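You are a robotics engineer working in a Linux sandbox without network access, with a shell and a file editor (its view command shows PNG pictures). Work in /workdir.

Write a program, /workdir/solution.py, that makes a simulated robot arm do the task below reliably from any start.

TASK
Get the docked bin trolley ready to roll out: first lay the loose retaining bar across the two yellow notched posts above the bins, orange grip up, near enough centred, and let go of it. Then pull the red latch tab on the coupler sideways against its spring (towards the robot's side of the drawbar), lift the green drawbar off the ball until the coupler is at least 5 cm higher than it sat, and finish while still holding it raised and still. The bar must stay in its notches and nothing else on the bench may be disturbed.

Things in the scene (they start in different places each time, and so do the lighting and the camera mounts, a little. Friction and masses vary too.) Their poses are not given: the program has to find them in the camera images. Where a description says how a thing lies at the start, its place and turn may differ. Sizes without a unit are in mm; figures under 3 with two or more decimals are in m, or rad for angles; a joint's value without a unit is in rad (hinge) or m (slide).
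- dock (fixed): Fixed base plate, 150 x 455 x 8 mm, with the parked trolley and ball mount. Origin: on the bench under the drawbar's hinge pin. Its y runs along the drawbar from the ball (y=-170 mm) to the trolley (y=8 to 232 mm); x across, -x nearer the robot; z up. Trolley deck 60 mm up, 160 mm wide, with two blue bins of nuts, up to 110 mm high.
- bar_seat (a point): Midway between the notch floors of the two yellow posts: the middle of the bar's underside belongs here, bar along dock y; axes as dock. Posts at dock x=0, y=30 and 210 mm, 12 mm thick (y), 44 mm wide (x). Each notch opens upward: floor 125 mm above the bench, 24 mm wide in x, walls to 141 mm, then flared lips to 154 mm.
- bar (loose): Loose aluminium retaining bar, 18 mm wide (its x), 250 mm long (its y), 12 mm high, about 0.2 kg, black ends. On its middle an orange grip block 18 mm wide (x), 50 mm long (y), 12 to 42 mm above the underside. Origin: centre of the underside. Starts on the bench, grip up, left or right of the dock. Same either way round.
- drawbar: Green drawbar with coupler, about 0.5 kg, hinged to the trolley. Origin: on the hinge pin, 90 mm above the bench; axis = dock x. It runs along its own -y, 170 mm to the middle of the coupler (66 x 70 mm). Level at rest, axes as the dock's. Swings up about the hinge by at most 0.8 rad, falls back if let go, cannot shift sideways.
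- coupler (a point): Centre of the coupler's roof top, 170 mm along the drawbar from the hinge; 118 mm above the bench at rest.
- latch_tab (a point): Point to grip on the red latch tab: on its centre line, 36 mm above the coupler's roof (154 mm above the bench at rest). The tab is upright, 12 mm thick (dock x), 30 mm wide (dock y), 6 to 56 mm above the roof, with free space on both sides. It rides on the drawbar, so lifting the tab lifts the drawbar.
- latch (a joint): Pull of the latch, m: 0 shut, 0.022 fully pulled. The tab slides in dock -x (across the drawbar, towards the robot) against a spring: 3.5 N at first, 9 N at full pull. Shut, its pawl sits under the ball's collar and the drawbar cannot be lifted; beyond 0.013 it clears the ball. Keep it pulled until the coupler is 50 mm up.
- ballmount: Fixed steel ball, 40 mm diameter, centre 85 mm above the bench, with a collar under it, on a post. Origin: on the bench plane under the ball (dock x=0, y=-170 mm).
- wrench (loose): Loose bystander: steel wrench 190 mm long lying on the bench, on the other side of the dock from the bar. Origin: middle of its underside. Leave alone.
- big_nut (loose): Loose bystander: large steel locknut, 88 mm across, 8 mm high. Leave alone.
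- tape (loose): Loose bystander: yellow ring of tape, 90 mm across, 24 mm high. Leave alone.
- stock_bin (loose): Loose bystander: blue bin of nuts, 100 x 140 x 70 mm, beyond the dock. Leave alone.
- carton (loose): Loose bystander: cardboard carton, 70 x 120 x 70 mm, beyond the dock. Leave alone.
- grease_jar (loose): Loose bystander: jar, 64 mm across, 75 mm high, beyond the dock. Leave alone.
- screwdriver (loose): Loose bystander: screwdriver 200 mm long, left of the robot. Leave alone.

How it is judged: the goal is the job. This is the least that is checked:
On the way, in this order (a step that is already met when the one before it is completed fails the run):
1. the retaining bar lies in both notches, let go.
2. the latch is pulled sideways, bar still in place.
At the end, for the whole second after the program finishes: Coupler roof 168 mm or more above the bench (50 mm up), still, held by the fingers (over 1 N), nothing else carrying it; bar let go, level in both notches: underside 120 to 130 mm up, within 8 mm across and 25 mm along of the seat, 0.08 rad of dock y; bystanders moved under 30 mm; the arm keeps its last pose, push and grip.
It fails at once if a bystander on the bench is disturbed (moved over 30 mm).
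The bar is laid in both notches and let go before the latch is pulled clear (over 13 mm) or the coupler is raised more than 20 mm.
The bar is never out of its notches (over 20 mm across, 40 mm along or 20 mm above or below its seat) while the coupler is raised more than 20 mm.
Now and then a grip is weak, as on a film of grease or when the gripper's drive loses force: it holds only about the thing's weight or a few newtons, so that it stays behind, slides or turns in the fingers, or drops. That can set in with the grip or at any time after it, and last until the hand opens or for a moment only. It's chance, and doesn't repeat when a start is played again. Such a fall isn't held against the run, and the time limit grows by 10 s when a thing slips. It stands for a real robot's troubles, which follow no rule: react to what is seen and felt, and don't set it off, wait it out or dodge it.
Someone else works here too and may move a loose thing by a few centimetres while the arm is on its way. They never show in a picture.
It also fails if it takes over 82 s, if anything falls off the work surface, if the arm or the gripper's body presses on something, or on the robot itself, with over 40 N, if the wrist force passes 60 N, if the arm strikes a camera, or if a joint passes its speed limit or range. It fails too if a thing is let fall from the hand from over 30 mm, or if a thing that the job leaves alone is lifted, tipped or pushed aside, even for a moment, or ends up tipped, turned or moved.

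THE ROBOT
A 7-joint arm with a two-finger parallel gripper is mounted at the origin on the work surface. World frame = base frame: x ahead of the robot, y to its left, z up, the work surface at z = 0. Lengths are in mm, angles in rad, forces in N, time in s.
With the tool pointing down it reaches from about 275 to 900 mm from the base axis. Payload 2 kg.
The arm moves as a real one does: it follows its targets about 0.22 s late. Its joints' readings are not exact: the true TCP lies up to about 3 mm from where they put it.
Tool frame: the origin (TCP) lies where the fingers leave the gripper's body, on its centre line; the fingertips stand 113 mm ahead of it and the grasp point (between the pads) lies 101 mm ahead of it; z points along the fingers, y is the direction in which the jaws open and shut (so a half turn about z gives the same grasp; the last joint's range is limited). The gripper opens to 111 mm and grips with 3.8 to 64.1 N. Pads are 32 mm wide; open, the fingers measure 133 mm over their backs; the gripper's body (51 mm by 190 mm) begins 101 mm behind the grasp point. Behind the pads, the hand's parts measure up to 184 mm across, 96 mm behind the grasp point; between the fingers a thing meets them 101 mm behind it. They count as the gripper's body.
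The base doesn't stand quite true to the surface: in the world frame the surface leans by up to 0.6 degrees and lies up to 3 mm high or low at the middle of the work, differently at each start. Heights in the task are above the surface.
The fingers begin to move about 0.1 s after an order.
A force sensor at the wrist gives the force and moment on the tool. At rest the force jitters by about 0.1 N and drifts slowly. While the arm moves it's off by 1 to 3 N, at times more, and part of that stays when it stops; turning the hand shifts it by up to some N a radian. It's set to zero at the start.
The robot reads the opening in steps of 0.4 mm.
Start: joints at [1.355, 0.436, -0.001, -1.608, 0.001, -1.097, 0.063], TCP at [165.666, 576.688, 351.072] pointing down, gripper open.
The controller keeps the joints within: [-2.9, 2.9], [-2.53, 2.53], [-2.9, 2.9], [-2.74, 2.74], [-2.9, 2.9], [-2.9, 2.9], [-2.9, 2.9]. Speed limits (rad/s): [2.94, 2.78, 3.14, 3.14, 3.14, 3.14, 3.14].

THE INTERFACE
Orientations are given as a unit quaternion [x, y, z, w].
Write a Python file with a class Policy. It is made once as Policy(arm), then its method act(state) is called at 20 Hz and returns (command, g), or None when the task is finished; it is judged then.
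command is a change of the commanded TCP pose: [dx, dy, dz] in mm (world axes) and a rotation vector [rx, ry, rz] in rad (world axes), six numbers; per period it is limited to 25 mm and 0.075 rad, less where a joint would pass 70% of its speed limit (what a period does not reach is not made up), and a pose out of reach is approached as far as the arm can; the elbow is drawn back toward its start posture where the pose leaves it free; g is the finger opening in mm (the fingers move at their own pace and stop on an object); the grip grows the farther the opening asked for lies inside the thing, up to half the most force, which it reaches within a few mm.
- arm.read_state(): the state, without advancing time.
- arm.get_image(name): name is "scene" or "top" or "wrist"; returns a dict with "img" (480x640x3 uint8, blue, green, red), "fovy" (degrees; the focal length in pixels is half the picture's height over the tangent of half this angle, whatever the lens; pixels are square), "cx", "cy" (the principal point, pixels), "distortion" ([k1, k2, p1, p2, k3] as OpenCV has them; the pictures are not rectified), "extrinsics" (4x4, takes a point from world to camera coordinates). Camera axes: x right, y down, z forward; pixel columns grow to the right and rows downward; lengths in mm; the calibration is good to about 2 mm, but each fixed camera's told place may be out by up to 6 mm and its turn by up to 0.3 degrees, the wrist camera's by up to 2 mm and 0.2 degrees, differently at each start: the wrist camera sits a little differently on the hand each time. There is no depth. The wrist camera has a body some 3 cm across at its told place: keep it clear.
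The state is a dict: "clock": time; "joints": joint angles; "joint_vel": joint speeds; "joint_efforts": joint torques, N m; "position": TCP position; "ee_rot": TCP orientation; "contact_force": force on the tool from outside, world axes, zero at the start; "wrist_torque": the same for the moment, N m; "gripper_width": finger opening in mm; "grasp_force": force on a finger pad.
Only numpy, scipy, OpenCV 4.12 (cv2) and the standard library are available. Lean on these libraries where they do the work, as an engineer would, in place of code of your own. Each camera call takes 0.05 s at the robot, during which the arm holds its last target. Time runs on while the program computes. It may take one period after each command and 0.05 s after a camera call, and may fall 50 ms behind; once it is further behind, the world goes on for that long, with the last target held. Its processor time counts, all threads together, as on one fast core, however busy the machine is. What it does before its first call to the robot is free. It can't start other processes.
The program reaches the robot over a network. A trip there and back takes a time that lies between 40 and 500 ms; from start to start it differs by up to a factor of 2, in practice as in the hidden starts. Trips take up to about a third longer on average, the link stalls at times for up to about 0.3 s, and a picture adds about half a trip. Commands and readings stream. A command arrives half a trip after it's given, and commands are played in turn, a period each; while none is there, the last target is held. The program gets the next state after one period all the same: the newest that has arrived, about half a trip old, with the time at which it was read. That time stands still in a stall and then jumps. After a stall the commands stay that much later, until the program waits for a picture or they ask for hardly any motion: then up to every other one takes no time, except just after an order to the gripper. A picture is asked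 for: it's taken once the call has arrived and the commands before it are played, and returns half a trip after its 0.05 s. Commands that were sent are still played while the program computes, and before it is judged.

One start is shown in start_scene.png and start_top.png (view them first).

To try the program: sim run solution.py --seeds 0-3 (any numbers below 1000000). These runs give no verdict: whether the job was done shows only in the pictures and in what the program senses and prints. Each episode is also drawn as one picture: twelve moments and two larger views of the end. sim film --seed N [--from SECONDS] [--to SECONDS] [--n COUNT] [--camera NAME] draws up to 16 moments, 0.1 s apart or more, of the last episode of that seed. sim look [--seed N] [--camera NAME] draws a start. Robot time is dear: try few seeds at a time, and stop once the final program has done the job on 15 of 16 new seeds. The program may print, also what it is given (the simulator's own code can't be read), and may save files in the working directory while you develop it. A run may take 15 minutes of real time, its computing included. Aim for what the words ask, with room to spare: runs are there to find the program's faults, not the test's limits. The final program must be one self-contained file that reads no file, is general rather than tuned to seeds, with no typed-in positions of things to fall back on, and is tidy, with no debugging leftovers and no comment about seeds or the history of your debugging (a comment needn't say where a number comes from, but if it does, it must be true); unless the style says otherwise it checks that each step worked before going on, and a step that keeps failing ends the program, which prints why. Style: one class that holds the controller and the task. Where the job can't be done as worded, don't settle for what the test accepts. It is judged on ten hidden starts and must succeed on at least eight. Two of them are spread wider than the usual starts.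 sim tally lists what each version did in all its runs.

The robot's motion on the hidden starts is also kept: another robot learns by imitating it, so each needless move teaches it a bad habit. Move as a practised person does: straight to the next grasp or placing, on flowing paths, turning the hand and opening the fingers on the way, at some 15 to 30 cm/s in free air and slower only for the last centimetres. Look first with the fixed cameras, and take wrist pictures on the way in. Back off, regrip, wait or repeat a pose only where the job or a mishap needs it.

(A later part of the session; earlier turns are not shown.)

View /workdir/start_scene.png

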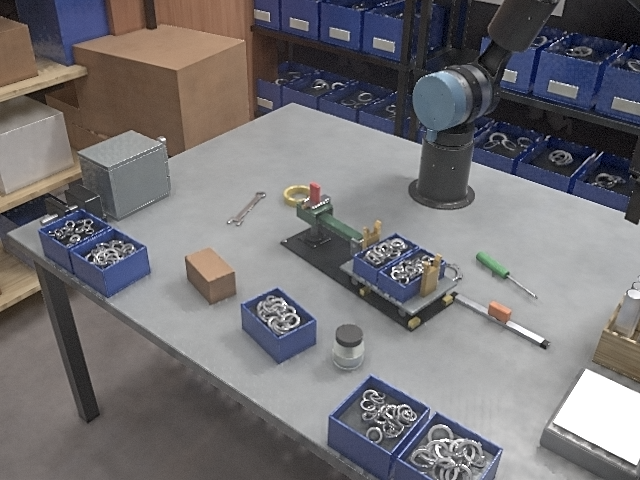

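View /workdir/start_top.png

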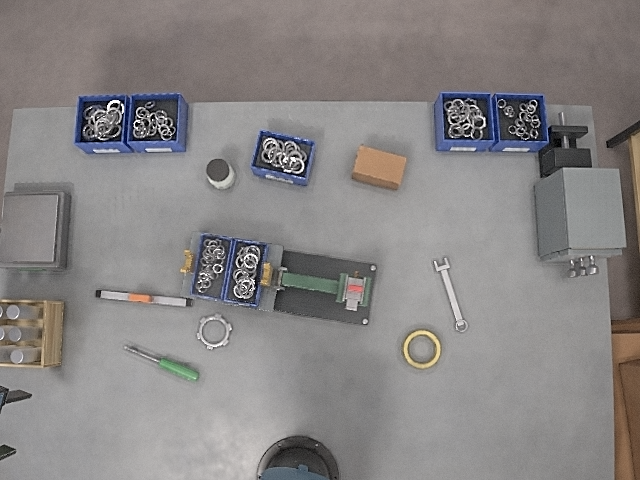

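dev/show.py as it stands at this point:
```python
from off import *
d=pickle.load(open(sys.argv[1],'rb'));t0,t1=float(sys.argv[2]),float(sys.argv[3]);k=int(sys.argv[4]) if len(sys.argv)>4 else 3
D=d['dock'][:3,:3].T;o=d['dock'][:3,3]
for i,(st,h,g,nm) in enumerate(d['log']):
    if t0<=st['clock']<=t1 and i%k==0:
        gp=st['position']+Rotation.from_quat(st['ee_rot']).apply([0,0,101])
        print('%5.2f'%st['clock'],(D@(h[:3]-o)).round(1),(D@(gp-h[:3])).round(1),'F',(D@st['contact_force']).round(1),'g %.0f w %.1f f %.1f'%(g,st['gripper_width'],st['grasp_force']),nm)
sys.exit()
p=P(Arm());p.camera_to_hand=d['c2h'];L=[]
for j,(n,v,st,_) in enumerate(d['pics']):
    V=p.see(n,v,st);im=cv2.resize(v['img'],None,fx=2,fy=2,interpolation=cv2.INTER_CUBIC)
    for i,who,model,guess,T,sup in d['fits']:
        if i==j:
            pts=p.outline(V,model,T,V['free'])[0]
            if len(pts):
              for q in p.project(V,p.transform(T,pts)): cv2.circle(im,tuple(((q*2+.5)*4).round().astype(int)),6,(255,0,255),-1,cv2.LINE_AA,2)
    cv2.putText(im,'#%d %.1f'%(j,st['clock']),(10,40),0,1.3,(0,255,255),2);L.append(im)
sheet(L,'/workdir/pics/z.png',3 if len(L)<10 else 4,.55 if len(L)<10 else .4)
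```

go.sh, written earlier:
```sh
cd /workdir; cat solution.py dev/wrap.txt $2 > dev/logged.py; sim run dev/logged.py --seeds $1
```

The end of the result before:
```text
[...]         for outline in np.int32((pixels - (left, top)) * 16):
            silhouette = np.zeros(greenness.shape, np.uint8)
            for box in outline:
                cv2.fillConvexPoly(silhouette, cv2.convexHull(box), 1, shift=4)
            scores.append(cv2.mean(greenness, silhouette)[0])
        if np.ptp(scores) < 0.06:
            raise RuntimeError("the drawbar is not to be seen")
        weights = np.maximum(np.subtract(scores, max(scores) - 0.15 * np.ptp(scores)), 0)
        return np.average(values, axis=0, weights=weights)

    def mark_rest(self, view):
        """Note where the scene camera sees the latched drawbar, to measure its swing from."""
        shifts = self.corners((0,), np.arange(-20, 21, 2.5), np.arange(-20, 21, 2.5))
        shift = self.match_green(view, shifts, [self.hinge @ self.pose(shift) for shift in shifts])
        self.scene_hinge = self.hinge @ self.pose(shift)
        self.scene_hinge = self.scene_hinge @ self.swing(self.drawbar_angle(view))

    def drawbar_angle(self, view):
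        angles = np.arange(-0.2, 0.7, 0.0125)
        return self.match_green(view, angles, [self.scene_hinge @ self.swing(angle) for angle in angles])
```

```bash
cd /workdir && sed -i '867s/self.whole_dock()/TROLLEY/' solution.py && python3 -m py_compile solution.py && sed -n 310,662p solution.py
```

```bash
cd /workdir && cat dev/go.sh dev/slip.txt dev/drop.txt; sim tally | tail -30
```

```text
        angle = low = self.hand_angle()
        if self.state["gripper_width"] > TAB_WIDTH / 2 and angle > 0.02:
            seen = self.drawbar_angle(self.look("scene"))
            if self.state["gripper_width"] > TAB_WIDTH / 2:
                low = np.clip(angle - seen + 0.02, 0, angle)
                self.opening = TAB_WIDTH - LIGHT_SQUEEZE
        yield from self.move(*self.arc(angle, low), (self.tab_grasp(low, 3.0), SLOW), ok=self.force_is_low)
        yield from self.relieve()
        yield from self.release(TAB_OPENING, TAB_WIDTH)

    def reach(self, grasp):
        """Go in along the fingers. False if the hand meets something."""
        legs = [(self.backed_off(grasp, 42), MEDIUM), (self.backed_off(grasp, 12), MEDIUM), (grasp, SLOW)]
        if (yield from self.move(*legs, ok=self.force_is_low)):
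            yield from self.wait(lambda: self.arrived(12) or not self.force_is_low(), 1.5)
        if not self.force_is_low():
            print("The hand met something on its way in.")
            yield from self.relieve()
            return False
        self.free_force = self.state["contact_force"].copy()
        return True

    def grip(self, width, opening):
        """Close the fingers, anew if the grip is weak. True if they firmly hold that width."""
        for _ in range(2):
            self.opening = SHUT
            if (yield from self.wait(lambda: self.holds_firmly(width), 1.8)):
                return True
            weak = self.holds(width)
            print("The grip is weak." if weak else "The fingers missed.")
            yield from self.release(opening, max(width, self.state["gripper_width"]))
            if not weak:
                break
        return False

    def release(self, opening, width):
        self.opening = opening
        yield from self.wait(lambda: self.state["gripper_width"] > width + 3, 1.5)

    # ---------------------------------------------------------------- planning

    @staticmethod
    def pose(shift=(0, 0, 0), turn=(0, 0, 0)):
        result = np.eye(4)
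        result[:3, :3] = Rotation.from_rotvec(turn).as_matrix()
        result[:3, 3] = shift
        return result

    @staticmethod
    def transform(pose, points):
        return np.asarray(points, float) @ pose[:3, :3].T + pose[:3, 3]

    @classmethod
    def matrix(cls, hand):
        """Hand coordinates (x, y, z, yaw, roll, pitch) as a pose; zero angles point down."""
        return cls.pose(hand[:3], Rotation.from_euler("ZXY", hand[3:] + (0, np.pi, 0)).as_rotvec())

    @staticmethod
    def coordinates(pose, near_yaw):
        yaw, roll, pitch = Rotation.from_matrix(pose[:3, :3] @ np.diag([1, -1, -1])).as_euler("ZXY")
        yaw = near_yaw + (yaw - near_yaw + np.pi) % (2 * np.pi) - np.pi
        return np.r_[pose[:3, 3], yaw, roll, -pitch]

    def grip_frame(self, point, way):
        """The hand at a point of a thing: fingers along its -z, jaws along its x, either way round."""
        frame = self.pose(point)
        frame[:3, :3] = [[0, way, 0], [way, 0, 0], [0, 0, -1]]
        return frame

    def least_turn(self, poses):
        """Of equally good hand poses, the one with least turning that the last joint allows."""
        def cost(hand):
            last_joint = np.arctan2(hand[1], hand[0]) - hand[3]
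            return abs(hand[3] - self.hand[3]) + 10 * max(abs(last_joint) - WRIST_RANGE, 0)

        options = [self.coordinates(pose, self.hand[3]) + (0, 0, 0, full_turn, 0, 0)
                   for pose in poses for full_turn in (0, -2 * np.pi, 2 * np.pi)]
        return min(options, key=cost)

    def backed_off(self, hand, distance):
        return hand - np.r_[distance * self.matrix(hand)[:3, 2], 0, 0, 0]

    def clearance(self, hand, opening):
        """How far the fingers, the gripper's body, the camera and the wrist stay from the dock."""
        finger = opening / 2 + 12
        parts = [self.corners((-16, 16), (-finger, finger), np.linspace(12, -90, 5)),
                 self.corners((-26, 0, 26), np.linspace(-95, 95, 14), np.linspace(-96, -190, 5)),
                 self.corners((-45, 45), (-45, 0, 45), (-220, -250, -280)),
                 self.corners(*[(-15, 15)] * 3) + np.linalg.inv(self.camera_to_hand)[:3, 3]]
        points = self.transform(np.linalg.inv(self.dock) @ self.matrix(hand), np.vstack(parts))[:, None]
        solids = np.array([(xs, ys, (0, zs[1])) for xs, ys, zs, _ in self.whole_dock()] + [DECK])
        return np.maximum(solids[..., 0] - points, points - solids[..., 1]).max(axis=2).min()

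    def roomiest(self, hands, opening=BLOCK_OPENING):
        """The first of some hand poses with room enough, and reach, or else the best."""
        def room(hand):
            wrist = np.linalg.norm(self.backed_off(hand, 330)[:2])
            twist = abs(np.arctan2(hand[1], hand[0]) - hand[3])
            return min(self.clearance(hand, opening), ROOM, wrist - 280, 100 * (WRIST_RANGE - twist) + ROOM)

        return max(hands, key=room)

    def raised_clear(self, hand):
        while self.clearance(hand, WIDE) < ROOM:
            hand = hand + 10 * UP
        return hand

    def bar_grasp(self, bar):
        """Grip the block from above, leaning along the bar if the gripper's body needs the room."""
        upright = self.least_turn([bar @ self.grip_frame(BLOCK_CENTRE, way) for way in (1, -1)])
        leans = [sign * lean for lean in np.arange(0, 0.61, 0.1) for sign in (1, -1)]
        return self.roomiest([upright + (0, 0, 0, 0, 0, lean) for lean in leans], BAR_OPENING)

    def side_grasp(self, bar):
        """Pinch the block of a bar on its side, leaning over its top as far as there is room."""
        upper = np.sign(bar[2, 0])
        hands = []
        for lean in np.linspace(MOST_LEAN, 0, 6):
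            fingers = -np.array([upper * np.cos(lean), 0, np.sin(lean)])
            # The fingertip's corners stay 3 mm off the bar's body and 5 mm above the bench.
            tip = np.array([upper * (16 * np.sin(lean) - 4), 0, 15 + 16 * np.cos(lean)])
            pair = []
            for way in (1, -1):
                frame = self.pose(tip - 12 * fingers)
                frame[:3, :3] = np.c_[np.cross((0, way, 0), fingers), (0, way, 0), fingers]
                pair.append(self.least_turn([bar @ frame]))
            hands += sorted(pair, key=lambda hand: abs(hand[3] - self.hand[3]))
        return self.roomiest(hands)

    def free_places(self):
        """Poses for the bar on bare bench about its first place, the barest first."""
        view = self.overview
        edges = cv2.Canny(cv2.blur(view["img"], (3, 3)), 30, 60)
        self.cover(view, edges, self.home, self.corners((-25, 25), (-140, 140), (0, 42)))
        crowding = np.exp(-cv2.distanceTransform(255 - edges, cv2.DIST_L2, 3) / 6)
        footprint = self.corners(np.linspace(-180, 180, 13), np.linspace(-130, 130, 9), (0,))
        weights = np.where(abs(footprint[:, 0]) < 40, 6, 1)
        places = [self.pose(self.home[:3, 3] + shift, (0, 0, yaw))
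                  for shift in self.corners(*[np.linspace(-120, 120, 7)] * 2, (self.bench,))
                  for yaw in np.arange(0, np.pi, np.pi / 8)]
        places = [place for place in places if 420 < np.linalg.norm(place[:2, 3]) < 720]
        pixels = self.project(view, [self.transform(place, footprint) for place in places])
        return [places[index] for index in np.argsort(self.sample(crowding, pixels) @ weights)[:12]]

    def placing(self, held):
        """The hand pose that puts the held bar on its seat."""
        return self.least_turn([self.dock @ self.pose(SEAT, (0, 0, turn)) @ np.linalg.inv(held)
                                for turn in (0, np.pi)])

    def tab_grasp(self, angle, pull):
        """The hand on the tab, the same way round as it is now."""
        way = np.sign(self.matrix(self.hand)[:3, 0] @ self.hinge[:3, 1])
        frame = self.grip_frame(np.subtract(TAB_GRIP, (pull, 0, 0)), way)
        return self.coordinates(self.hinge @ self.swing(angle) @ frame, self.hand[3])

    def arc(self, start, end):
        return [(self.tab_grasp(angle, PULL + ARM_GIVE), 100.0) for angle in np.linspace(start, end, 9)[1:]]

    def hand_angle(self):
        """The drawbar angle that the commanded hand pose stands for."""
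        fingers = self.hinge[:3, :3].T @ self.matrix(self.hand)[:3, 2]
        return np.arctan2(-fingers[1], -fingers[2])

    def swing(self, angle):
        return self.pose(turn=(-angle, 0, 0))

    def rise(self, angle):
        return self.transform(self.swing(angle), ROOF)[2] - ROOF[2]

    def way(self, start, goal, load=(0, 0, 0)):
        """Legs from start to goal, at travel height where the dock is in between.

        load is the held bar's half length, as a vector in the hand frame.
        """
        to_dock = np.linalg.inv(self.dock)
        ends = np.outer(np.linspace(-1, 1, 7), load)
        over = []
        for hand in np.linspace(start, goal, 25):
            points = self.transform(to_dock @ self.matrix(hand), ends)
            if np.any((abs(points[:, 0]) < 150) & (abs(points[:, 1] - 10) < 290)):
                over.append(hand + max(TRAVEL_HEIGHT - hand[2], 0) * UP)
        short = np.linalg.norm(goal[:2] - start[:2]) < 25
        corners = [start, goal] if short or not over else [start, over[0], over[-1], goal]
        path = np.vstack([np.linspace(a, b, 9)[1:] for a, b in zip(corners, corners[1:])])
        least = min(LEAST_RADIUS, np.linalg.norm(start[:2]), np.linalg.norm(goal[:2]))
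        path[:, :2] *= np.maximum(least / np.linalg.norm(path[:, :2], axis=1, keepdims=True), 1)
        return [(hand, FAST) for hand in path]

    def centred_in_jaws(self, held):
        """The jaws square up and centre the bar as they close."""
        along = held[:3, 1] * (1, 0, 1)
        along /= np.linalg.norm(along)
        across = np.array([0, np.sign(held[1, 0]), 0])
        result = self.pose()
        result[:3, :3] = np.c_[across, along, np.cross(across, along)]
        result[:3, 3] = self.transform(held, BLOCK_CENTRE) * (1, 0, 1) - result[:3, :3] @ BLOCK_CENTRE
        return result

    @staticmethod
    def lies_near(bar, other, distance, angle):
        return (np.linalg.norm(bar[:3, 3] - other[:3, 3]) < distance
                and abs(bar[:3, 1] @ other[:3, 1]) > np.cos(angle))

    @staticmethod
    def on_its_side(bar):
        return abs(bar[2, 0]) > bar[2, 2]

    def is_seated(self, bar, dock):
        offset = np.linalg.inv(dock @ self.pose(SEAT)) @ bar
        return (np.all(abs(offset[:3, 3]) < (6, 18, 7)) and offset[2, 2] > 0.95
                and abs(offset[1, 1]) > np.cos(0.07))

    # ---------------------------------------------------------------- motion

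    def measured_hand(self):
        tool = self.pose(self.state["position"], Rotation.from_quat(self.state["ee_rot"]).as_rotvec())
        return tool @ self.pose((0, 0, GRASP_DEPTH))

    def arrived(self, tolerance):
        return np.linalg.norm(self.measured_hand()[:3, 3] - self.hand[:3]) < tolerance

    def holds(self, width):
        return abs(self.state["gripper_width"] - width) < 2.5

    def holds_firmly(self, width):
        return self.holds(width) and self.state["grasp_force"] > FIRM

    def force_is_low(self, limit=FORCE_GUARD):
        return np.linalg.norm(self.state["contact_force"]) < limit

    def step_to(self, hand):
        """The command that takes the commanded hand pose to a new one."""
        old, new = (self.matrix(h) @ self.pose((0, 0, -GRASP_DEPTH)) for h in (self.hand, hand))
        self.hand = hand.copy()
        return np.r_[new[:3, 3] - old[:3, 3], Rotation.from_matrix(new[:3, :3] @ old[:3, :3].T).as_rotvec()]

    def move(self, *legs, ok=None):
        """Flow through (hand coordinates, speed) legs. False if cut short because ok() failed."""
        points = np.array([self.hand] + [goal for goal, _ in legs])
        steps = np.diff(points, axis=0)
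        durations = np.maximum(np.linalg.norm(steps[:, :3], axis=1) / [speed for _, speed in legs],
                               np.linalg.norm(steps[:, 3:] / TURN_SPEEDS, axis=1))
        times = np.r_[0, np.cumsum(durations + 1e-6)]
        lead = len(SMOOTHING) - 1
        ticks = np.arange(1 - lead, np.ceil(times[-1] / PERIOD) + lead + 1) * PERIOD
        path = [np.convolve(np.interp(ticks, times, axis), SMOOTHING, "valid") for axis in points.T]
        for hand in np.transpose(path):
            if ok and not ok():
                return False
            yield self.step_to(hand)
        return True

    def wait(self, done, limit):
        """Hold the pose until done() or for limit seconds; returns whether it came true."""
        for _ in range(round(limit / PERIOD)):
            if done():
                return True
            yield np.zeros(6)
        return done()

    def settle(self):
        """Let the free hand arrive; if it stays short, the controller cut a command, so follow it."""
        if not (yield from self.wait(lambda: self.arrived(3.0), 2.0)) and self.force_is_low(8):
            self.hand = self.coordinates(self.measured_hand(), self.hand[3])

    def relieve(self):
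        """If the hand presses on something, take its target back to where the hand is."""
        if not self.force_is_low():
            goal = self.coordinates(self.measured_hand(), self.hand[3])
            count = int(max(np.linalg.norm(goal[:3] - self.hand[:3]) / 15,
                            np.linalg.norm(goal[3:] - self.hand[3:]) / 0.05)) + 1
            for hand in np.linspace(self.hand, goal, count + 1)[1:]:
                yield self.step_to(hand)
        yield from self.wait(lambda: self.arrived(6.0), 1.5)

    # ---------------------------------------------------------------- pictures

    def look(self, name):
        view = dict(self.arm.get_image(name))
        self.state = self.arm.read_state()
        height, width = view["img"].shape[:2]
        focal = height / 2 / np.tan(np.radians(view["fovy"]) / 2)
        view["K"] = np.array([[focal, 0, view["cx"]], [0, focal, view["cy"]], [0, 0, 1]])
        view["camera"] = np.linalg.inv(view["extrinsics"])
        view["colour"] = view["img"].astype(np.float32)
        view["free"] = np.ones((height, width), np.uint8)
        if name == "wrist":
            view["hand"] = view["camera"] @ self.camera_to_hand
            view["free"][HAND_ROW:] = 0
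            half = self.state["gripper_width"] / 2
            for side in (1, -1):
                tip = self.corners((-13, 13), (side * half, side * (half + 12)), (12,))
                root = self.corners((-17, 17), (side * half, side * (half + 20)), (-70,))
                self.cover(view, view["free"], view["hand"], np.r_[tip, root])
        return view

    @staticmethod
    def corners(xs, ys, zs):
        return np.array(list(itertools.product(xs, ys, zs)), float)

    def project(self, view, points):
        in_camera = self.transform(view["extrinsics"], np.reshape(points, (-1, 3)))
        pixels = cv2.projectPoints(in_camera, np.zeros(3), np.zeros(3), view["K"], view["distortion"])[0]
        return pixels.reshape(*np.shape(points)[:-1], 2)

    @staticmethod
    def sample(image, pixels):
        """Picture values at an (n, m, 2) array of pixels; zero outside."""
        return cv2.remap(image, pixels.astype(np.float32), None, cv2.INTER_LINEAR)

    def cover(self, view, mask, pose, points):
        """Clear in a mask what the convex hull of some points covers."""
        hull = cv2.convexHull(self.project(view, self.transform(pose, points)).round().astype(np.int32))
        cv2.fillConvexPoly(mask, hull, 0)

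    def blob_rays(self, view, hues):
        """Rays through the patches of a hue: (direction, solid angle) each."""
        hue, saturation, value = cv2.split(cv2.cvtColor(cv2.blur(view["img"], (3, 3)), cv2.COLOR_BGR2HSV))
        hue = (hue.astype(np.int16) + 90) % 180 - 90
        mask = (hue >= hues[0]) & (hue <= hues[1]) & (saturation > 55) & (value > 55) & (view["free"] > 0)
        _, _, stats, centres = cv2.connectedComponentsWithStats(mask.astype(np.uint8))
        rays = []
        for centre, area in zip(centres[1:], stats[1:, cv2.CC_STAT_AREA]):
            if area >= 15:
                flat = cv2.undistortPoints(centre.reshape(1, 1, 2), view["K"], view["distortion"]).ravel()
                direction = view["camera"][:3, :3] @ np.r_[flat, 1]
                rays.append((direction / np.linalg.norm(direction), area / view["K"][0, 0] ** 2))
        return rays

    def blobs_at(self, view, hues, height, areas):
        """Points at a height in the workspace that patches of a hue and area (mm^2) may stand for."""
        eye = view["camera"][:3, 3]
        points = []
        for direction, size in self.blob_rays(view, hues):
            distance = (height - eye[2]) / direction[2]
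            point = eye + distance * direction
            if self.in_workspace(point) and areas[0] < size * distance ** 2 < areas[1]:
                points.append(point)
        return points

    @staticmethod
    def in_workspace(point):
        return np.all(point > WORKSPACE[0]) and np.all(point < WORKSPACE[1])

    def outline(self, view, model, pose, free):
        """Visible points on the outlines of a model's boxes: model points, image normals, colours."""
        points, normals, colours = [], [], []
        boxes = [self.corners(*box[:3]) for box in model]
        pixels = self.project(view, self.transform(pose, boxes))
        hulls = [cv2.convexHull(p.astype(np.float32), returnPoints=False).ravel() for p in pixels]
        for index, (box, hull) in enumerate(zip(boxes, hulls)):
            # An edge is lost inside an earlier box of the model, or one of the same colour.
            mask = free.copy()
```

```text
cd /workdir; cat solution.py dev/wrap.txt $2 > dev/logged.py; sim run dev/logged.py --seeds $1
_L=Policy
class Policy(_L):
    n=0;m=0;left=None;left2=None
    def act(s,st):
        c=super().act(st)
        if c is None: return c
        r=np.random.default_rng()
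        if s.log[-1][3]=='carry/move' and s.left is None:
            s.n+=1
            if s.n==25: s.left=3;print('BAR SLIDE',s.left)
        if s.left:
            s.left-=1;return c[0],18.02
        if s.log[-1][3]=='raise_drawbar/move' and s.left2 is None and abs(s.hand[5])>s.__dict__.setdefault('when',r.uniform(.15,.43)):
            s.left2=int(r.choice([4,6,10]));s.o=60;print('TAB SLIP',s.hand[5],s.left2,s.o)
        if s.left2:
            s.left2-=1;return c[0],s.o
        return c
_L=Policy
class Policy(_L):
    n=0;left=None
    def act(s,st):
        c=super().act(st)
        if c is None: return c
        if s.log[-1][3]=='carry/move' and s.left is None:
            s.n+=1
            if not hasattr(s,'when'): s.when=int(np.random.default_rng().integers(LO,HI))
            if s.n==s.when: s.left=9;print('DROP at',s.n,s.hand)
        if s.left:
            s.left-=1;return c[0],18.6
        return c
LO,HI=18,48
version 1, dev/probe0.py: 2 runs, on seeds 0-1; peak wrist force 0 N, highest fall 0 mm, largest shift of a thing to be left alone 0 mm
version 2, dev/probe1.py: 2 runs, on seeds 0-1; peak wrist force 42 N, highest fall 0 mm, largest shift of a thing to be left alone 0 mm
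version 3, dev/logged.py: 2 runs, on seeds 0-1; peak wrist force 62 N, highest fall 0 mm, largest shift of a thing to be left alone 0 mm
version 4, dev/logged.py: 1 runs, on seeds 2; peak wrist force 16 N, highest fall 0 mm, largest shift of a thing to be left alone 0 mm
version 5, dev/logged.py: 4 runs, on seeds 0-3; peak wrist force 18 N, highest fall 0 mm, largest shift of a thing to be left alone 0 mm
version 6, dev/logged.py: 4 runs, on seeds 4-7; peak wrist force 8 N, highest fall 115 mm, largest shift of a thing to be left alone 34 mm
version 7, dev/logged.py: 4 runs, on seeds 4-7; peak wrist force 19 N, highest fall 0 mm, largest shift of a thing to be left alone 0 mm
version 8, dev/logged.py: 4 runs, on seeds 4-7; peak wrist force 61 N, highest fall 142 mm, largest shift of a thing to be left alone 0 mm
version 9, dev/logged.py: 4 runs, on seeds 8-11; peak wrist force 17 N, highest fall 95 mm, largest shift of a thing to be left alone 0 mm
version 10, dev/logged.py: 3 runs, on seeds 12-14; peak wrist force 30 N, highest fall 5 mm, largest shift of a thing to be left alone 0 mm
version 11, dev/logged.py: 8 runs, on seeds 20-27; peak wrist force 18 N, highest fall 0 mm, largest shift of a thing to be left alone 0 mm
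version 12, dev/logged.py: 3 runs, on seeds 127,184,189; peak wrist force 17 N, highest fall 1 mm, largest shift of a thing to be left alone 0 mm
The program as it stands hasn't run.
```

```bash
cd /workdir && bash dev/go.sh 12 dev/slip.txt 2>&1 | grep -v "^ *fit" | tail -30; bash dev/go.sh 6 dev/drop.txt 2>&1 | grep -v "^ *fit" | tail -40
```

```text
seed 12: ran (22.3 s, 0.06 s of it while the program computed)
  peaks (forces smoothed over 0.04 s; joint_speed as a share of its limit): {'wrist_N': 21.93, 'joint_speed': 0.2}
  printed:
      0.5 #0 find_dock        [630.1 -52.2   0.   -9.6   0.    0. ] d [ 3.8 -0.3  0.  -1.   0.   0. ] sup 0.85
      3.2 #1 refine_bar       [632.9 313.3  -2.8 164.4   0.    0. ] d [-0.5 -1.  -2.8  1.7  0.   0. ] sup 0.90
       reach [632.9 313.3  24.2] [74.4  0.   0. ] clear 93
    BAR SLIDE 3
      7.5 #2 refine_held      [652.2  70.5 185.6 169.9   0.    0.1] d [-2.1  1.9  0.   0.   0.  -0. ] sup 0.61
    The bar has shifted in the fingers.
      7.5 #2 refine_dock      [631.5 -55.   -2.   -9.2   0.    0. ] d [ 1.8 -2.5 -2.   0.5  0.   0. ] sup 0.92
      8.7 release F [-4.9 -0.4 23.2] grip 10.2 lag [-0.   0.2  6.8]
     10.9 #3 refine_hinge     [629.9 -57.3  89.6  -9.2   0.    0. ] d [-1.2 -2.5  1.6 -0.1  0.   0. ] sup 0.67
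       reach [ 601.7 -224.9  150.6] [80.8  0.  -0. ] clear 23
       angle -3.1
     12.2 #4 bar_seen_seated  [631.6 -54.1  -1.8  -9.2   0.    0. ] d [ 0.   0.9  0.2 -0.   0.   0. ] sup 0.50
     12.2 #4 bar_seen_seated  [650.6  63.3 120.8  -9.2  -0.   -0. ] d [-0.  -1.1 -2.3  0.  -0.  -0. ] sup 0.67
    TAB SLIP -0.17996377476584807 6 60
    The tab slipped in the fingers.
       angle 0.2
     15.4 release F [1.2 0.4 0.4] grip 0.0 lag [-5.8  1.2 -0.3]
       angle 0.1
       reach [ 601.7 -224.8  150.9] [80.8  0.  -0.1] clear 23
     18.2 #7 bar_seen_seated  [631.6 -54.1  -1.7  -9.2   0.    0. ] d [ 0.   0.9  0.3 -0.   0.   0. ] sup 0.50
     18.2 #7 bar_seen_seated  [650.6  63.2 120.9  -9.2  -0.1   0. ] d [-0.  -1.2 -2.4  0.  -0.1  0. ] sup 0.66
     20.6 up F [ 7.5 -8.6  2.5] pull 19.9
       angle 26.6
    end 20.6 /workdir/data/r_1799218883_410.pkl
seed 12 drawn, picture: /workdir/pics/film_42_12.png
1 run
       reach [607.  -28.  150.7] [-80.3   0.   -0. ] clear 21
       angle -0.6
     37.3 #9 bar_seen_seated  [580.3 135.9  -1.3   9.7   0.    0. ] d [ 0.  -2.7 -1.2 -0.   0.   0. ] sup 0.48
     37.3 #9 bar_seen_seated  [560.3 253.9 125.3   9.7   0.4   0. ] d [ 0.  -0.4  1.6  0.   0.4  0. ] sup 0.83
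     39.8 up F [ 12.  -10.2   5. ] pull 20.2
       angle 20.2
    The tab slipped in the fingers.
       angle 20.3
     42.1 release F [ 4.8 -2.7 -2.3] grip 15.0 lag [-5.2 -1.4  0.5]
       angle 0.2
       reach [606.9 -27.8 151.3] [-80.3   0.    0.2] clear 21
     45.1 #13 bar_seen_seated  [580.3 135.7  -1.4   9.7   0.    0. ] d [ 0.  -2.9 -1.3 -0.   0.   0. ] sup 0.48
     45.1 #13 bar_seen_seated  [560.2 253.9 125.2   9.7   0.4   0. ] d [ 0.  -0.2  1.6 -0.   0.4  0. ] sup 0.82
     47.6 up F [10.9 -7.9  2.7] pull 20.2
       angle 19.9
    The tab slipped in the fingers.
       angle 19.9
     49.9 release F [ 0.9 -1.6 -3.6] grip 12.2 lag [-5.  -1.7  0.1]
       angle 0.3
       reach [606.9 -27.8 151.4] [-80.3   0.    0.3] clear 21
     52.8 #17 bar_seen_seated  [580.3 135.8  -1.4   9.7   0.    0. ] d [ 0.  -2.9 -1.3 -0.   0.   0. ] sup 0.49
     52.8 #17 bar_seen_seated  [560.3 253.8 125.3   9.7   0.4   0. ] d [ 0.  -0.2  1.7 -0.   0.4  0. ] sup 0.83
     55.3 up F [11.5 -8.4  3.6] pull 20.2
       angle 19.7
    The tab slipped in the fingers.
       angle 19.9
     57.5 release F [ 2.5 -0.5 -2.2] grip 14.5 lag [-5.1 -1.7  0.3]
       angle 0.3
       reach [606.9 -27.7 151.6] [-80.3   0.    0.3] clear 22
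     60.5 #21 bar_seen_seated  [580.3 135.9  -1.3   9.7   0.    0. ] d [ 0.  -2.7 -1.2 -0.   0.   0. ] sup 0.49
     60.5 #21 bar_seen_seated  [560.3 253.8 125.3   9.7   0.4   0. ] d [ 0.  -0.4  1.6  0.   0.4 -0. ] sup 0.83
     62.9 up F [10.9 -8.8  2.3] pull 20.2
       angle 19.7
    The tab slipped in the fingers.
       angle 19.8
     65.1 release F [ 0.1 -1.9 -4.9] grip 12.4 lag [-5.1 -1.7  0.1]
    Giving up: the drawbar could not be raised and held
    end 65.5 /workdir/data/r_1799218963_14.pkl
seed 6 drawn, picture: /workdir/pics/film_43_6.png
1 run
```

```bash
cd /workdir && cat dev/wrap.txt dev/off.py; python3 dev/show.py data/r_1799218963_14.pkl 36.5 42.5 3
```

View /workdir/pics/film_43_6.png

```text

import pickle, sys
np.set_printoptions(precision=1, suppress=True, linewidth=170)
_Base = Policy
def _desc(T): return np.r_[T[:3,3],np.degrees(Rotation.from_matrix(T[:3,:3]).as_euler('ZXY'))]
class Policy(_Base):
    def __init__(s, arm):
        super().__init__(arm); s.log=[]; s.pics=[]; s.fits=[]
    def act(s, st):
        c=super().act(st)
        fr=s.script; names=[]
        while fr is not None and getattr(fr,'gi_frame',None): names.append(fr.gi_code.co_name); fr=fr.gi_yieldfrom
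        s.log.append((st,s.hand.copy(),s.opening,'/'.join(names[-2:])))
        if c is None:
            import time
            fn='/workdir/data/r_%d_%d.pkl'%(time.time(),s.pics[0][1]['img'].sum()%1000)
            pickle.dump(dict(log=s.log,pics=s.pics,fits=s.fits,dock=s.dock,c2h=s.camera_to_hand),open(fn,'wb'));print('end %.1f'%st['clock'],fn)
        return c
    def look(s,name):
        v=super().look(name); v['i']=len(s.pics)
        s.pics.append((name,{k:v[k] for k in ('img','fovy','cx','cy','distortion','extrinsics')},s.state,len(s.log))); return v
    def fit(s,view,model,guess,spread,reaches,free=None):
        T,sup=super().fit(view,model,guess,spread,reaches,free)
        who=sys._getframe(1).f_code.co_name
        s.fits.append((view['i'],who,model,guess,T,sup))
        if who!="<genexpr>": print('%5.1f #%d %-16s'%(s.state['clock'],view['i'],who),_desc(T),'d',_desc(np.linalg.inv(guess)@T),'sup %.2f'%sup)
        return T,sup
    def release(s,o,w):
        print('%5.1f release F'%s.state['clock'],s.state['contact_force']-s.free_force,'grip %.1f'%s.state['grasp_force'],'lag',s.measured_hand()[:3,3]-s.hand[:3])
        yield from super().release(o,w)
    def drawbar_stays_up(s):
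        print('%5.1f up F'%s.state['clock'],s.state['contact_force']-s.free_force,'pull %.1f'%-(np.linalg.inv(s.hinge)@s.measured_hand())[0,3])
        return (yield from super().drawbar_stays_up())
    def drawbar_angle(s,v):
        a=super().drawbar_angle(v);print('   angle %.1f'%np.degrees(a));return a
    def reach(s,g):
        print('   reach',g[:3],np.degrees(g[3:]),'clear %.0f'%s.clearance(g,46));return (yield from super().reach(g))
import sys,pickle,glob,time,numpy as np,cv2
sys.path.insert(0,'/workdir')
from solution import *
import solution as S
np.set_printoptions(precision=2, suppress=True, linewidth=170)
class Arm:
    def read_state(s): return s.st
    def get_image(s,n): return s.v
def desc(T): return np.r_[T[:3,3],np.degrees(Rotation.from_matrix(T[:3,:3]).as_euler('ZXY'))]
class P(Policy):
    shots=[];verbose=True
    def fit(s,view,model,guess,spread,reaches,free=None):
        t=time.process_time();T,sup=super().fit(view,model,guess,spread,reaches,free);t=time.process_time()-t
        if s.verbose:
            print('   fit',len(model),desc(T),'d',desc(np.linalg.inv(guess)@T),'sup %.2f  %.0fms'%(sup,t*1e3))
            free=view['free'] if free is None else free
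            im=view['img'].copy();im[free==0]//=2;im=cv2.resize(im,None,fx=2,fy=2,interpolation=cv2.INTER_CUBIC)
            pts,n,c=s.outline(view,model,T,free)
            if len(pts):
              for p in s.project(view,s.transform(T,pts)): cv2.circle(im,tuple(((p*2+.5)*4).round().astype(int)),5,(255,0,255),-1,cv2.LINE_AA,2)
            s.shots.append(im)
        return T,sup
    def see(s,name,v,st=None):
        s.arm.v=v
        if st is not None:s.state=st
        s.arm.st=s.state
        return s.look(name)
def sheet(L,fn,cols=3,k=.6):
    L=[cv2.resize(i,None,fx=k,fy=k,interpolation=cv2.INTER_AREA) for i in L]
    while len(L)%cols:L.append(L[0]*0)
    cv2.imwrite(fn,np.vstack([np.hstack(L[i:i+cols]) for i in range(0,len(L),cols)]))
36.58 [  -1.2 -168.8  151.4] [ 1.2 -0.8 47.1] F [-2.1 -3.1  0.8] g 44 w 43.9 f 0.0 reach/move
36.73 [  -1.2 -168.8  150.8] [ 0.1 -0.5 28.5] F [-2.1 -3.7  0.1] g 44 w 43.9 f 0.0 reach/move
36.89 [  -1.2 -168.8  150.8] [-0.5 -0.4 11. ] F [-1.6 -3.3 -0.7] g 0 w 43.9 f 0.0 run/grip_tab
37.42 [  -1.3 -168.8  150.8] [ 1.3 -0.1  1.2] F [ 2.1 -4.1  3.9] g 0 w 12.0 f 32.0 raise_drawbar/move
37.58 [  -4.5 -168.8  150.8] [ 4.5 -0.1  1.2] F [ 1.9 -4.   5.3] g 0 w 12.0 f 32.1 raise_drawbar/move
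37.71 [ -13.4 -168.8  150.8] [13.5 -0.1  1.2] F [ 1.7 -3.8  7.6] g 0 w 12.0 f 32.1 raise_drawbar/move
37.85 [ -21.5 -168.8  150.8] [21.5 -0.1  1.2] F [ 1.9 -3.8  7.5] g 0 w 12.0 f 32.1 raise_drawbar/move
38.02 [ -23.7 -168.8  150.8] [22.  -0.1  1.1] F [ 3.3 -5.5 14.3] g 0 w 12.0 f 32.1 raise_drawbar/move
38.17 [ -23.7 -168.8  150.8] [15.3 -0.1  1.2] F [ 4.3 -4.2 10.9] g 0 w 12.0 f 32.1 raise_drawbar/wait
38.33 [ -23.7 -168.8  150.8] [ 8.9 -0.1  1.3] F [ 6.5 -5.   7.2] g 0 w 12.0 f 32.1 raise_drawbar/wait
38.48 [ -23.7 -168.   152.7] [ 6.  -0.8 -0.7] F [ 6.9 -4.6  7. ] g 0 w 12.0 f 32.1 raise_drawbar/move
38.62 [ -23.7 -164.   162.4] [  5.4  -4.9 -10.4] F [ 7.1 -4.7  8.1] g 0 w 12.0 f 32.1 raise_drawbar/move
38.77 [ -23.7 -157.4  175.7] [  5.1 -11.4 -23.7] F [ 7.6 -6.3  6.5] g 0 w 12.0 f 32.1 raise_drawbar/move
38.92 [ -23.7 -149.7  188.6] [  3.4 -18.8 -35.8] F [ 8.4 -6.1 -3.1] g 0 w 12.0 f 32.1 raise_drawbar/move
39.08 [ -23.7 -141.   200.8] [  3.1 -24.8 -40.8] F [ 6.7 -4.7 -2.6] g 0 w 12.0 f 32.1 raise_drawbar/move
39.20 [ -23.7 -131.9  211.6] [  3.4 -29.3 -41.4] F [ 6.5 -9.4 -0. ] g 0 w 12.0 f 32.0 raise_drawbar/move
39.38 [ -23.7 -127.1  216.9] [  3.6 -25.4 -30.7] F [  6.9 -11.8   1.1] g 0 w 12.0 f 32.0 raise_drawbar/move
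39.51 [ -23.7 -126.7  217.4] [  3.7 -18.7 -20.2] F [  8.6 -12.    0.5] g 0 w 12.0 f 32.0 raise_drawbar/wait
39.67 [ -23.7 -126.7  217.4] [ 3.2 -9.6 -8.5] F [  8.8 -15.    1.9] g 0 w 12.0 f 32.0 raise_drawbar/wait
39.83 [ -23.7 -126.7  217.3] [ 3.3 -3.3 -1.4] F [  8.5 -15.3   4.3] g 12 w 12.0 f 32.1 let_drawbar_down/move
40.71 [ -23.7 -129.8  214. ] [3.3 2.3 4.6] F [  8.7 -11.5   0.6] g 12 w 12.0 f 32.1 let_drawbar_down/move
40.88 [ -23.7 -138.2  204.3] [ 3.3 10.7 14.3] F [  8.7 -11.5   0.5] g 12 w 12.0 f 32.1 let_drawbar_down/move
41.02 [ -23.7 -147.3  192.3] [ 3.3 19.6 26.2] F [  9.2 -10.1  -0. ] g 12 w 12.0 f 13.4 let_drawbar_down/move
41.16 [ -23.7 -155.2  179.7] [ 3.3 26.2 37.1] F [  8.  -13.3   3.7] g 12 w 12.0 f 13.5 let_drawbar_down/move
41.33 [ -20.6 -160.4  170.4] [ 0.2 25.2 39.6] F [  7.3 -13.5   3.8] g 12 w 12.0 f 13.4 let_drawbar_down/move
41.47 [ -11.9 -161.5  168.3] [-8.7 18.3 31.8] F [  7.  -12.9   2. ] g 12 w 12.0 f 12.9 let_drawbar_down/move
41.62 [  -4.7 -161.5  168.3] [-16.1   9.5  18.8] F [  9.2 -11.2   0.1] g 12 w 12.0 f 12.6 let_drawbar_down/move
41.77 [  -3.2 -161.5  168.3] [-17.    3.3   8.5] F [ 6.9 -5.6 -3. ] g 12 w 12.0 f 12.6 let_drawbar_down/move
41.92 [  -3.2 -161.5  168.3] [-11.7   0.4   2.7] F [ 5.4 -3.8 -5.7] g 12 w 12.0 f 13.2 relieve/wait
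42.06 [  -3.2 -161.5  168.3] [-5.3 -0.5  0.5] F [ 2.6 -6.7 -3. ] g 44 w 12.0 f 15.0 release/wait
42.21 [  -3.2 -161.5  168.3] [-4.7 -1.  -0.7] F [-4.2 -8.6 -3.2] g 44 w 12.0 f 11.7 release/wait
42.35 [  -3.2 -161.5  168.3] [-4.5 -1.1 -0.7] F [-6.1 -9.4 -4. ] g 44 w 12.0 f 11.7 release/wait
```

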